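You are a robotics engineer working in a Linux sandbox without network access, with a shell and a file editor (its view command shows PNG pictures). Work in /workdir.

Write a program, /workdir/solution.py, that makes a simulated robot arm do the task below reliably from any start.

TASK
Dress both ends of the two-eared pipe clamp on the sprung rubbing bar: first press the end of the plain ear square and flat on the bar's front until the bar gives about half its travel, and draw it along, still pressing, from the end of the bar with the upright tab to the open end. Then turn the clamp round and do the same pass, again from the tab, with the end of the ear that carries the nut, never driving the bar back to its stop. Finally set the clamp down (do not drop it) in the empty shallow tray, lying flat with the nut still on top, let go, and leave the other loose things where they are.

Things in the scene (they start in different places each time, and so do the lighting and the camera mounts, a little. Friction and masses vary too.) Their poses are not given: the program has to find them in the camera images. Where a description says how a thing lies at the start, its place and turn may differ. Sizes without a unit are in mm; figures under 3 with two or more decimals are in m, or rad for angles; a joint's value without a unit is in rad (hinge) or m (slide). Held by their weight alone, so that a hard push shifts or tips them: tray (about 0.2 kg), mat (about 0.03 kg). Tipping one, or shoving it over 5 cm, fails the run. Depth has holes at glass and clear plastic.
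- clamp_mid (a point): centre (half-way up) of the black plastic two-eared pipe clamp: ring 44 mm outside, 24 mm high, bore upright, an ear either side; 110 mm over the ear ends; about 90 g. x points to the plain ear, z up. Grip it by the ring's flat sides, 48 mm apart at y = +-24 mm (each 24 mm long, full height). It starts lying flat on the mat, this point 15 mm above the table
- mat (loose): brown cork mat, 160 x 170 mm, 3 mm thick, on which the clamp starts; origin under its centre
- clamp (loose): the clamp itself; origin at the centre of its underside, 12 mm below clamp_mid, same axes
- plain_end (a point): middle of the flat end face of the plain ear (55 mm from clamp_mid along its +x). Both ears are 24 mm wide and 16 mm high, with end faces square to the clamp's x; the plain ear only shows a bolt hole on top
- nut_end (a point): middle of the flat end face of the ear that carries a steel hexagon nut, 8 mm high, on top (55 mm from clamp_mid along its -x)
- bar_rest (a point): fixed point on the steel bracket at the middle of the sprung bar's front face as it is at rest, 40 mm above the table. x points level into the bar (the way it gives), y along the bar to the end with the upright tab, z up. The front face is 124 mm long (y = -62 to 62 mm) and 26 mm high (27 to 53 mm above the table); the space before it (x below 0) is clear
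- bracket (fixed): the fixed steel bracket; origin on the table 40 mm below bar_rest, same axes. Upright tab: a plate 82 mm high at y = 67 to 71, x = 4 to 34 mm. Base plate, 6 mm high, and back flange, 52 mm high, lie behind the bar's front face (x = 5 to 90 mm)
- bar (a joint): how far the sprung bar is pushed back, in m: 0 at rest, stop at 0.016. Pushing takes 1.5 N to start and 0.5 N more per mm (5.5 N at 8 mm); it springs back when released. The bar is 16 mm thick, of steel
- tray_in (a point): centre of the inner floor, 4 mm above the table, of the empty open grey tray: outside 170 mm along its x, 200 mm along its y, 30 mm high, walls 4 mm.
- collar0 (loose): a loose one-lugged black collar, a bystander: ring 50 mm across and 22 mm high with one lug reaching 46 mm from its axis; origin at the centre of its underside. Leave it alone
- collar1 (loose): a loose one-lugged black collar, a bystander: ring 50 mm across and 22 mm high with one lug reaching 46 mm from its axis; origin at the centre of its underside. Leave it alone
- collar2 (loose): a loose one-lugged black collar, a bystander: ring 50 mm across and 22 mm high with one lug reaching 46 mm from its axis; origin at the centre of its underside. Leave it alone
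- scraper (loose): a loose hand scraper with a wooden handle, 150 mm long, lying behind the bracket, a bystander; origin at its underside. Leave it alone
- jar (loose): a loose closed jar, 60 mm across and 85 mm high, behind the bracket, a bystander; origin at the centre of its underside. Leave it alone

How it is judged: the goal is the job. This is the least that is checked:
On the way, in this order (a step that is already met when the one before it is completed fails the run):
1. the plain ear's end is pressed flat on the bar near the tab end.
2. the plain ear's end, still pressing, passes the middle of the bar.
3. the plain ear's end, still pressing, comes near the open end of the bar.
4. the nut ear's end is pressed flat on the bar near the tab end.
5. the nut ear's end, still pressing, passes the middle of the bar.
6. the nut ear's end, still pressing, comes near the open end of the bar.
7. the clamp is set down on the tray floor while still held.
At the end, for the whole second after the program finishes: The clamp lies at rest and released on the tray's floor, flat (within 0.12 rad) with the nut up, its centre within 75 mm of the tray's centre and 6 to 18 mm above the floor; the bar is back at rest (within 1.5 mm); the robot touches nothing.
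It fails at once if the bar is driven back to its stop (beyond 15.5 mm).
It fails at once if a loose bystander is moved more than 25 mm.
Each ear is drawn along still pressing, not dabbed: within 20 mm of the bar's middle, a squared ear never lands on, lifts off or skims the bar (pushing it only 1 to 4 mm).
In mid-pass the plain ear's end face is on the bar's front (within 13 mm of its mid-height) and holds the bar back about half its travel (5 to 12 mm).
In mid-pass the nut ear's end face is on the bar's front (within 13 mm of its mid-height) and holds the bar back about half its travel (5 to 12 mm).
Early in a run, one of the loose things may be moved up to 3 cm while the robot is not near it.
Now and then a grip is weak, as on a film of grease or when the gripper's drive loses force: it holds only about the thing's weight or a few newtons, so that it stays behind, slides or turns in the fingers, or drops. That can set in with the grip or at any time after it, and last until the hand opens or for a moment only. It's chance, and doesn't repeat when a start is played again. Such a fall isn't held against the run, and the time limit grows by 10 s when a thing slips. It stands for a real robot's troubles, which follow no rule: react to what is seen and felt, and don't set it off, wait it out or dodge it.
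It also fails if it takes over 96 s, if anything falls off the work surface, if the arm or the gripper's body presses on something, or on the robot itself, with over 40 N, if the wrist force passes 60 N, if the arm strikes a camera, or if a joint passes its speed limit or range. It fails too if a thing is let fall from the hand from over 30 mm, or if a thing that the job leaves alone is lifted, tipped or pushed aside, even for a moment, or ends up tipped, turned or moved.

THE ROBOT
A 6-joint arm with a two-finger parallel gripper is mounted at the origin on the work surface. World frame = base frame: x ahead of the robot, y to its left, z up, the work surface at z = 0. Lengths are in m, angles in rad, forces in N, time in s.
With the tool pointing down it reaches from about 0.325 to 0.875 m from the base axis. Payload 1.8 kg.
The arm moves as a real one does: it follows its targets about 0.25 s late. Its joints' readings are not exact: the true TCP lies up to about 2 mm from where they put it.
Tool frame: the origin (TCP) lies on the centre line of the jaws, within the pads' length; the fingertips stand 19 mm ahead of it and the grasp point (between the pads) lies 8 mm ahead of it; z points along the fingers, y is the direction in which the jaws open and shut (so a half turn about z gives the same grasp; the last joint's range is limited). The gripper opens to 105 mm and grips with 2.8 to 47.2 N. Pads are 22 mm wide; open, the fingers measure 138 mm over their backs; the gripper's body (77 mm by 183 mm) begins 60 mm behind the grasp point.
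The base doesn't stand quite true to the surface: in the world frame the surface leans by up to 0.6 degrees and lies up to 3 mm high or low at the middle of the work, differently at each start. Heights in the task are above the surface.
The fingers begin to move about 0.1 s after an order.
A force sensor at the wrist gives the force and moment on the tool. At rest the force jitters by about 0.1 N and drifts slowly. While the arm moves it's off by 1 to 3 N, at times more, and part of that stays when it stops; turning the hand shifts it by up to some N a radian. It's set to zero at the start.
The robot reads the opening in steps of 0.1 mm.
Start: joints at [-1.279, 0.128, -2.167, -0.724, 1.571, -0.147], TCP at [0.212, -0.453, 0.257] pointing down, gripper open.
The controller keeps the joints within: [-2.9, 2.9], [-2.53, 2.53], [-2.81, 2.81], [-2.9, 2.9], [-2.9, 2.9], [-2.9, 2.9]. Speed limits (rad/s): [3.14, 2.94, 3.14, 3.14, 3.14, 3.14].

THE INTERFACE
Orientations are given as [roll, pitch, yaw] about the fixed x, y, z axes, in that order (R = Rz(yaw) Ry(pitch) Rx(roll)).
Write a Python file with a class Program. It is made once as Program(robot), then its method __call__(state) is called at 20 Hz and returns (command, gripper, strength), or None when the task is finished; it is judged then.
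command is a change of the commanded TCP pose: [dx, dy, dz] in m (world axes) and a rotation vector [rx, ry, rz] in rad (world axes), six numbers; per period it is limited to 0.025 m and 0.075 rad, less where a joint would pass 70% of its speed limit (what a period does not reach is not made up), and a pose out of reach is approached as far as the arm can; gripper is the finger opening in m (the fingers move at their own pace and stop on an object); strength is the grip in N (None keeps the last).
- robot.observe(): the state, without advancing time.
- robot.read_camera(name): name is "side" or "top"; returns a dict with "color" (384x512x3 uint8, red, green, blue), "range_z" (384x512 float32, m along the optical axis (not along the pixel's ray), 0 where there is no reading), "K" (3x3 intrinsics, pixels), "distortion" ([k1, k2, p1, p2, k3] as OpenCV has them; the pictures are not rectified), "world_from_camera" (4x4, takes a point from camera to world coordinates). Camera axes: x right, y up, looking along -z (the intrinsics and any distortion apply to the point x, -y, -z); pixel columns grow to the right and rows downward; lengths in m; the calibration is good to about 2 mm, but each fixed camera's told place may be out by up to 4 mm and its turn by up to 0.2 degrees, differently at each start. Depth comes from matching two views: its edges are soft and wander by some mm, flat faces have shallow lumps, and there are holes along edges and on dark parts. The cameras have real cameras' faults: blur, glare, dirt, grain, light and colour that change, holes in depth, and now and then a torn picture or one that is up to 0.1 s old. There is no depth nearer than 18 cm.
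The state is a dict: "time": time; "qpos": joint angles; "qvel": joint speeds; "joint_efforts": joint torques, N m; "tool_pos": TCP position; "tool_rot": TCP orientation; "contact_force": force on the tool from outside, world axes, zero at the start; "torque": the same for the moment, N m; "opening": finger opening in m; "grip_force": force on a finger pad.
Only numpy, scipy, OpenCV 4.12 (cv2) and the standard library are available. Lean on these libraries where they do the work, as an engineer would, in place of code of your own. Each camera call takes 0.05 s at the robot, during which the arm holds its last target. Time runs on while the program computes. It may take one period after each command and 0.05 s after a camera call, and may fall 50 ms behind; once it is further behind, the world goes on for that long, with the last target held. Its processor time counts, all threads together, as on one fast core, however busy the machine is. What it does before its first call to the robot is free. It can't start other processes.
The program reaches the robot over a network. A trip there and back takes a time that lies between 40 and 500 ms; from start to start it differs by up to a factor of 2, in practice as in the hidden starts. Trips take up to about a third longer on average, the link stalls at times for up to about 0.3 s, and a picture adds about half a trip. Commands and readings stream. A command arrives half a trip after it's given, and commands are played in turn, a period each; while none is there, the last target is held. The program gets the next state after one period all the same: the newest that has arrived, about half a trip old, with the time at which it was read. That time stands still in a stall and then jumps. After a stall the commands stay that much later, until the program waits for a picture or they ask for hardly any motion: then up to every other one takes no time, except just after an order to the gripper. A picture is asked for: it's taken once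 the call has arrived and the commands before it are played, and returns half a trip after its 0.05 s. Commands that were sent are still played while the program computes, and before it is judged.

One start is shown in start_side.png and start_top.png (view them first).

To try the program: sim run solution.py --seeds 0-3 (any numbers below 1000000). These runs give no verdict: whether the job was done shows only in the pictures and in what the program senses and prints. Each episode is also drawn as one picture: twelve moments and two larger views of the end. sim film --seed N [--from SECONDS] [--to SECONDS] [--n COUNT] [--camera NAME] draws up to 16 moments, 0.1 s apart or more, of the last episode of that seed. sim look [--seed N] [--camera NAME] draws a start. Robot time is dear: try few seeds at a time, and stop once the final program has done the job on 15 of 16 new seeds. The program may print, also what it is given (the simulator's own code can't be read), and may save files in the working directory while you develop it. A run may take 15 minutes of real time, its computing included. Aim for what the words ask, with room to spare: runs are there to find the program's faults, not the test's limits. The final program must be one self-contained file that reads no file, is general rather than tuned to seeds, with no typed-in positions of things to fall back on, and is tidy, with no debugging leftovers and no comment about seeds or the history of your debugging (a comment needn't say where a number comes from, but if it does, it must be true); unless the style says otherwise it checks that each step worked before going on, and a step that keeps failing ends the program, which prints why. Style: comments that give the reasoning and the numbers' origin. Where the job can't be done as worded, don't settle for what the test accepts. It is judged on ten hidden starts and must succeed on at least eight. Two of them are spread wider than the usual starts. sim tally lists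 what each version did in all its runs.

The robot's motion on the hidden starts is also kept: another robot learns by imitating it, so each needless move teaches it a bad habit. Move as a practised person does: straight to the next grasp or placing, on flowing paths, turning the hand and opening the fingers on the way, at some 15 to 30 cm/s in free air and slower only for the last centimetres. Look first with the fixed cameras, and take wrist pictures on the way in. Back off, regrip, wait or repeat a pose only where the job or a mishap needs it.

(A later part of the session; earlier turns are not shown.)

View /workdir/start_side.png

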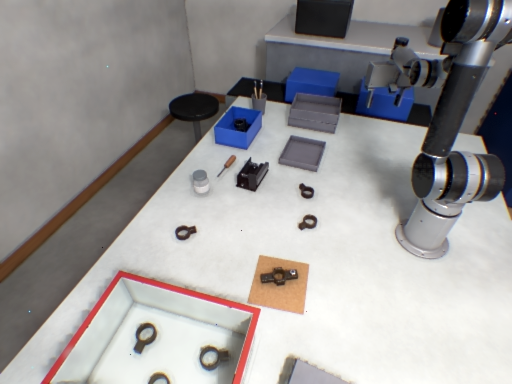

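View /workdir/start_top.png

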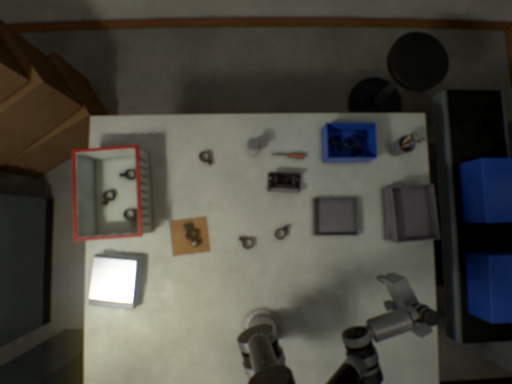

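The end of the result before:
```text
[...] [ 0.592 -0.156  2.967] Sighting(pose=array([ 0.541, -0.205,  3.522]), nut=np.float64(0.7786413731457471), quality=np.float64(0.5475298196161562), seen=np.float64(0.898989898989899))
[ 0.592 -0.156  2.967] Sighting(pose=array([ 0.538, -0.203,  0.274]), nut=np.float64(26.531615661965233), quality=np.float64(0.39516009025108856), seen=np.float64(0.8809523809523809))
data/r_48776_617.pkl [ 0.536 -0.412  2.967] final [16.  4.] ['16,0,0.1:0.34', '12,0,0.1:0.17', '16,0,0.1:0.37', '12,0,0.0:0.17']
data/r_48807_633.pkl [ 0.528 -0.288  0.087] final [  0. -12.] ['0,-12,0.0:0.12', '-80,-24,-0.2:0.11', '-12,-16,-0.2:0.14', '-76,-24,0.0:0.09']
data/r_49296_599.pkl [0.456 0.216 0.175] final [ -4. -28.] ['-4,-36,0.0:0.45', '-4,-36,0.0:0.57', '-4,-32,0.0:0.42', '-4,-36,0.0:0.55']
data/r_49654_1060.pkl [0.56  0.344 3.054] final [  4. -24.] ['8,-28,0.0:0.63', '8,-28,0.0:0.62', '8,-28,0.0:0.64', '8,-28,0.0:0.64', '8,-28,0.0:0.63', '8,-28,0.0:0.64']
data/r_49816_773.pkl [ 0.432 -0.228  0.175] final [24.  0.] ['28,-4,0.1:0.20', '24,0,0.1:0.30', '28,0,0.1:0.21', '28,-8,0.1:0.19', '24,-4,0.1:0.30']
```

```bash
cd /workdir; rm data/e_* data/r_46265_622.pkl; sim run dbg.py --seeds 14; sim run dbg.py --seeds 18-23
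```

```text
seed 14: ran (27.37 s, 0.38 s of it while the program computed)
  peaks (forces smoothed over 0.04 s; joint_speed as a share of its limit): {'wrist_N': 14.0, 'joint_speed': 0.45}
  printed:
    Done: both ears dressed and the clamp laid in the tray.
    see(0.585,0.339,5.14) n49 q0.65 s1.0; see(0.584,0.340,5.14) n17 q0.68 s1.0; ear 0.1; ear 1.1; ear -1.1; ear -2.5; down -1.0 True
    pass y 41..-44 z 48..48 depth 6.1..9.6 face -1.6>-3.7 yawerr 0.009
    pass y 41..-43 z 48..48 depth 6.1..9.5 face 2.6>0.1 yawerr 0.008
    /workdir/data/r_47744_475.pkl bar [ 0.697 -0.093  0.169] tray [ 0.56  -0.196  2.88 ] q6max 2.77
seed 14 drawn, picture: /workdir/pics/film_26_14.png
1 run
seed 18: ran (33.52 s, 0.21 s of it while the program computed)
  peaks (forces smoothed over 0.04 s; joint_speed as a share of its limit): {'wrist_N': 12.3, 'joint_speed': 0.44}
  printed:
    Done: both ears dressed and the clamp laid in the tray.
    see(0.611,0.264,1.98) n45 q0.70 s1.0; see(0.612,0.263,1.97) n15 q0.76 s1.0; ear -3.5; ear 0.1; down 0.3 True; see(0.618,-0.049,4.55) n5 q0.77 s1.0; ear -4.3; ear -2.4; down 0.7 True
    pass y 42..-42 z 39..43 depth 6.4..10.4 face 2.4>1.6 yawerr 0.001
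    pass y 42..-43 z 39..43 depth 6.0..10.2 face -0.7>-1.5 yawerr 0.008
    /workdir/data/r_46155_600.pkl bar [ 0.694 -0.066 -0.159] tray [ 0.532 -0.376  0.087] q6max 1.68
seed 19: ran (34.35 s, 0.41 s of it while the program computed)
  peaks (forces smoothed over 0.04 s; joint_speed as a share of its limit): {'wrist_N': 17.17, 'joint_speed': 0.47}
  printed:
    Done: both ears dressed and the clamp laid in the tray.
    see(0.478,0.358,2.79) n53 q0.62 s1.0; see(0.477,0.357,2.80) n26 q0.57 s0.9; ear 1.4; ear 2.1; down -0.4 True; see(0.444,0.172,4.56) n23 q0.68 s1.0; ear -0.7; ear -1.3; down -0.3 True
    pass y 41..-41 z 39..43 depth 6.1..10.2 face -4.0>-5.1 yawerr 0.002
    pass y 41..-42 z 39..46 depth 6.1..10.4 face -0.5>-1.9 yawerr 0.002
    /workdir/data/r_47727_618.pkl bar [ 0.525  0.126 -0.161] tray [ 0.572 -0.172  0.   ] q6max 2.28
seed 20: ran (37.22 s, 0.33 s of it while the program computed)
  peaks (forces smoothed over 0.04 s; joint_speed as a share of its limit): {'wrist_N': 25.63, 'joint_speed': 0.56}
  printed:
    21.2 s, nut ear: the clamp slipped from the fingers
    Done: both ears dressed and the clamp laid in the tray.
    see(0.438,0.189,5.19) n49 q0.72 s1.0; see(0.437,0.189,5.19) n27 q0.79 s1.0; ear 3.0; ear -0.9; down -1.6 True; see(0.435,-0.041,4.72) n13 q0.80 s1.0; see(0.438,-0.041,4.72) n18 q0.81 s1.0; see(0.438,-0.041,4.72) n20 q0.81 s1.0; ear -2.6; ear -2.3; down -1.2 True
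    pass y 41..-43 z 47..49 depth 6.2..8.2 face 0.4>0.0 yawerr 0.009
    pass y 42..-44 z 41..43 depth 6.2..8.1 face -3.4>-4.4 yawerr 0.008
    /workdir/data/r_47666_666.pkl bar [ 0.511 -0.023  0.016] tray [ 0.536 -0.276  3.054] q6max 1.85
seed 21: ran (34.52 s, 0.27 s of it while the program computed)
  peaks (forces smoothed over 0.04 s; joint_speed as a share of its limit): {'wrist_N': 17.08, 'joint_speed': 0.44}
  printed:
    Done: both ears dressed and the clamp laid in the tray.
    see(0.550,0.325,1.62) n53 q0.70 s1.0; see(0.550,0.326,1.61) n20 q0.73 s1.0; ear -2.5; ear -0.6; down 0.3 True; see(0.588,-0.029,4.57) n9 q0.78 s1.0; ear -2.1; ear -4.9; down -0.1 True
    pass y 41..-42 z 38..44 depth 6.1..10.7 face 1.9>0.3 yawerr 0.002
    pass y 42..-43 z 39..44 depth 6.0..10.3 face 0.9>-0.4 yawerr 0.008
    /workdir/data/r_49416_613.pkl bar [ 0.667 -0.041 -0.146] tray [ 0.496 -0.384  0.087] q6max 1.60
seed 22: stopped at 11.62 s: the force at the wrist passed 60 N (11.62 s, 0.12 s of it while the program computed)
  peaks (forces smoothed over 0.04 s; joint_speed as a share of its limit): {'wrist_N': 62.86, 'joint_speed': 0.3}
  printed:
    8.1 s, plain ear: the grip gave way
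seed 23: ran (32.62 s, 0.19 s of it while the program computed)
  peaks (forces smoothed over 0.04 s; joint_speed as a share of its limit): {'wrist_N': 17.91, 'joint_speed': 0.46}
  printed:
    Done: both ears dressed and the clamp laid in the tray.
    see(0.578,-0.221,3.68) n45 q0.69 s1.0; see(0.578,-0.219,3.64) n17 q0.69 s1.0; ear -0.2; ear -0.5; down -0.2 True; see(0.539,0.027,4.56) n10 q0.76 s1.0; ear -1.8; ear -2.1; down -0.3 True
    pass y 41..-44 z 43..48 depth 6.1..10.1 face 4.8>4.1 yawerr 0.002
    pass y 43..-42 z 43..49 depth 6.0..10.2 face -2.9>-3.0 yawerr 0.002
    /workdir/data/r_47030_586.pkl bar [ 0.625  0.071 -0.146] tray [0.496 0.228 3.054] q6max 2.13
seed 18 drawn, picture: /workdir/pics/film_32_18.png
seed 19 drawn, picture: /workdir/pics/film_32_19.png
seed 20 drawn, picture: /workdir/pics/film_32_20.png
seed 21 drawn, picture: /workdir/pics/film_32_21.png
seed 22 drawn, picture: /workdir/pics/film_32_22.png
seed 23 drawn, picture: /workdir/pics/film_32_23.png
6 run
```

```bash
cd /workdir; sim film --seed 22 --from 7.6 --to 11.62 --n 12
```

View /workdir/pics/film_32_22.png

```text
picture: /workdir/pics/part_2_22.png
```

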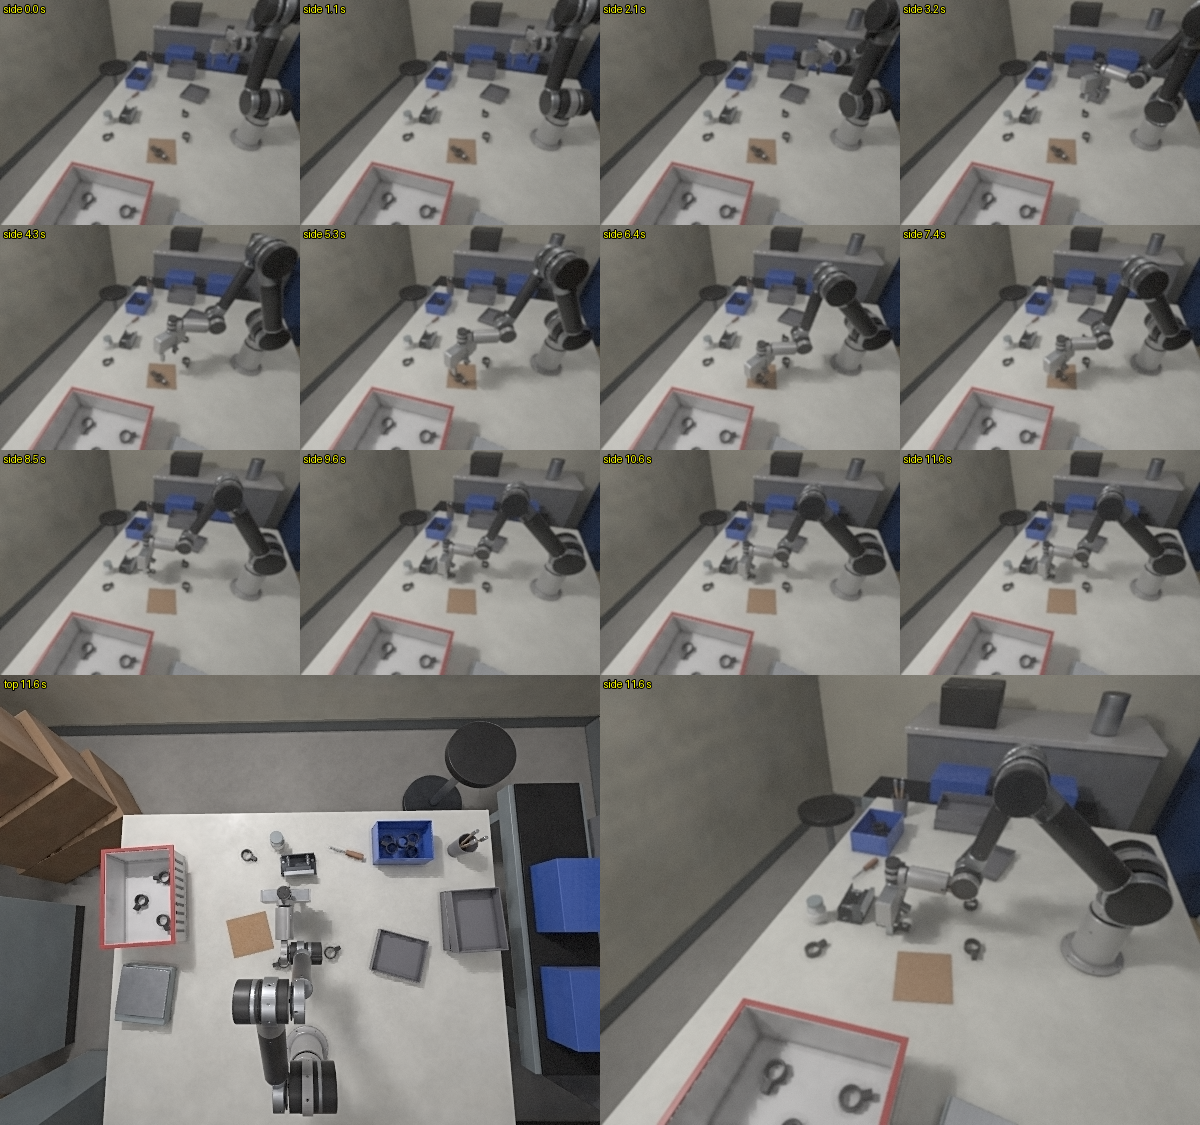

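View /workdir/pics/part_2_22.png

```bash
cd /workdir; cat > inj2.py <<'E'

_P=Program
class Program(_P):
    weak=0
    def __call__(s,st):
        if s.weak==2 and s.log[-1][2]=='pick': return None
        return super().__call__(st)
    def fault(s,out,tag):
        if s.weak==0 and tag=='carry' and abs(s.ear_end(s.hand)[1])<.15: s.weak=1
        if s.weak==1 and out[1]>.05: s.weak=2
        st=s.state
        if s.weak and tag in('set_down','release','rise') and s.hand[2]<.04:
            print('%.2f %s z %.1f cmd %.1f F %s open %.1f g %.1f'%(st['time'],tag,s.hand[2]*1e3,s.sent[2]*1e3,np.round(st['contact_force'],1),st['opening']*1e3,st['grip_force']))
        return (out[0],out[1],2.8) if s.weak==1 else out
E
cat dbg.py inj2.py > i3.py; sim run i3.py --seeds 22
```

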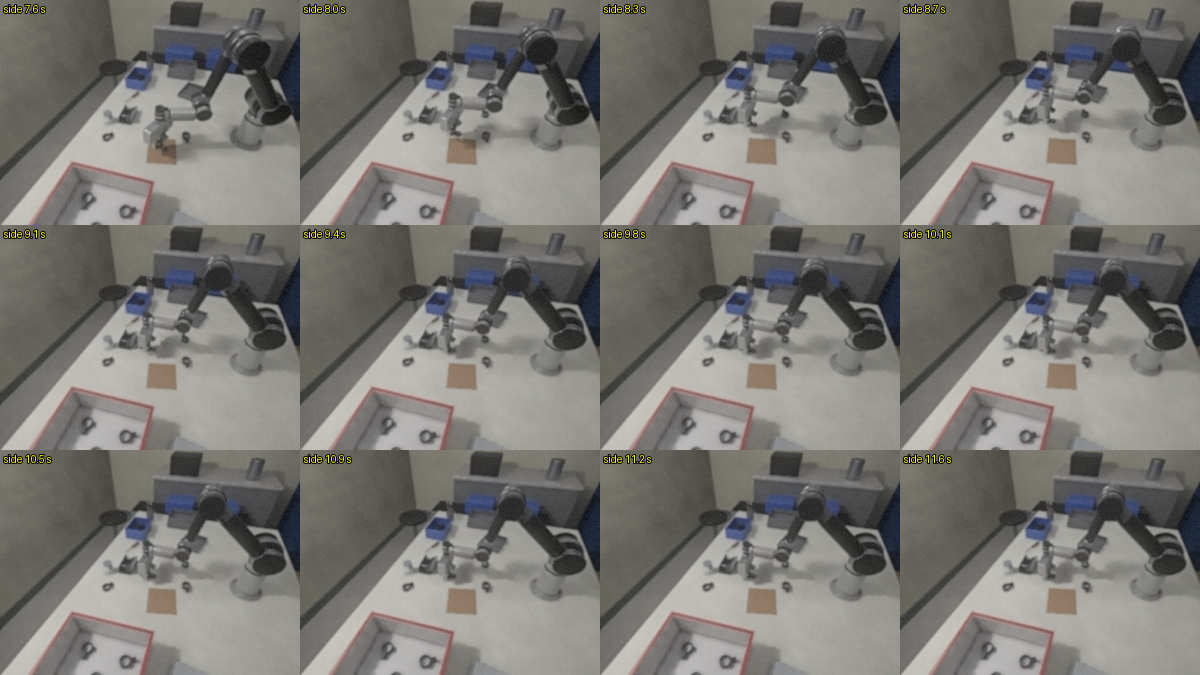

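```text
seed 22: ran (13.81 s, 0.23 s of it while the program computed)
  peaks (forces smoothed over 0.04 s; joint_speed as a share of its limit): {'wrist_N': 6.64, 'joint_speed': 0.3}
  printed:
    8.9 s, plain ear: the grip gave way
    10.08 set_down z 39.4 cmd 29.7 F [ 1.9 -0.2 -0.7] open 48.0 g 2.8
    10.13 set_down z 37.9 cmd 28.7 F [ 1.7 -0.1 -0.5] open 48.0 g 2.8
    10.18 set_down z 36.5 cmd 27.7 F [ 1.2 -0.1 -0.4] open 48.0 g 2.8
    10.23 set_down z 35.1 cmd 26.7 F [ 1.5  0.1 -1. ] open 48.0 g 2.8
    10.28 set_down z 33.8 cmd 25.7 F [ 1.3 -0.7 -0.8] open 48.0 g 2.8
    10.33 set_down z 32.6 cmd 25.2 F [ 0.9 -1.1 -0.5] open 48.0 g 2.8
    10.38 set_down z 31.5 cmd 24.8 F [ 1.4 -0.7 -1.2] open 48.0 g 2.8
    10.43 set_down z 30.3 cmd 24.3 F [ 1.  -0.3 -1. ] open 48.0 g 2.8
    10.48 set_down z 29.2 cmd 23.9 F [ 1.2 -0.3 -0.8] open 48.0 g 2.8
    10.53 set_down z 28.1 cmd 23.4 F [ 0.9 -0.7 -0.9] open 48.0 g 2.8
    10.58 set_down z 27.0 cmd 23.0 F [ 0.9 -0.6 -0.8] open 48.0 g 2.8
    10.63 set_down z 26.5 cmd 22.5 F [-0.1 -0.3  5.4] open 48.0 g 2.8
    10.68 set_down z 26.2 cmd 25.2 F [ 0.5 -0.1  5.4] open 48.0 g 2.8
    10.73 set_down z 25.8 cmd 25.2 F [ 1.3 -0.5  5.7] open 48.0 g 2.8
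    10.78 set_down z 25.4 cmd 25.2 F [ 1.3 -0.5  5.9] open 48.0 g 2.8
    10.83 release z 24.9 cmd 25.2 F [ 1.5 -0.3  5.8] open 48.0 g 2.8
    10.88 release z 24.5 cmd 25.2 F [ 2.1 -0.7  5.8] open 48.0 g 2.8
    10.93 release z 24.4 cmd 25.2 F [ 2.5 -1.3  5.5] open 47.8 g 32.0
    10.98 release z 24.4 cmd 25.2 F [ 2.5 -1.2  5.4] open 47.8 g 32.0
    11.03 release z 24.2 cmd 25.2 F [ 0.5 -0.  -0.1] open 49.2 g 0.0
    11.08 rise z 24.3 cmd 25.4 F [ 1.7 -0.3  1.1] open 55.6 g 0.0
    11.13 rise z 24.3 cmd 26.3 F [ 1.6 -0.3  0.5] open 64.0 g 0.0
    11.18 rise z 24.2 cmd 28.4 F [ 0.9 -0.4 -0.1] open 69.2 g 0.0
    11.23 rise z 24.4 cmd 32.1 F [ 0.9 -0.5 -0. ] open 71.0 g 0.0
    11.28 rise z 24.7 cmd 37.4 F [ 1.4 -0.6  0.1] open 71.6 g 0.0
    11.33 rise z 24.9 cmd 44.0 F [ 1.3 -0.5  0.6] open 71.9 g 0.0
    11.38 rise z 24.5 cmd 51.2 F [ 1.4 -0.3  0.2] open 72.0 g 0.0
    11.43 rise z 24.1 cmd 58.6 F [ 1.2 -0.5 -0.7] open 72.0 g 0.0
    11.48 rise z 24.8 cmd 66.1 F [ 1.4 -0.5 -1. ] open 72.0 g 0.0
    11.53 rise z 27.3 cmd 73.5 F [ 1.1 -0.8 -1.8] open 72.0 g 0.0
    11.58 rise z 31.7 cmd 80.9 F [ 1.3 -0.4 -1.7] open 72.0 g 0.0
    11.63 rise z 37.9 cmd 88.2 F [ 0.7 -0.7 -0.9] open 72.0 g 0.0
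seed 22 drawn, picture: /workdir/pics/film_33_22.png
1 run
```

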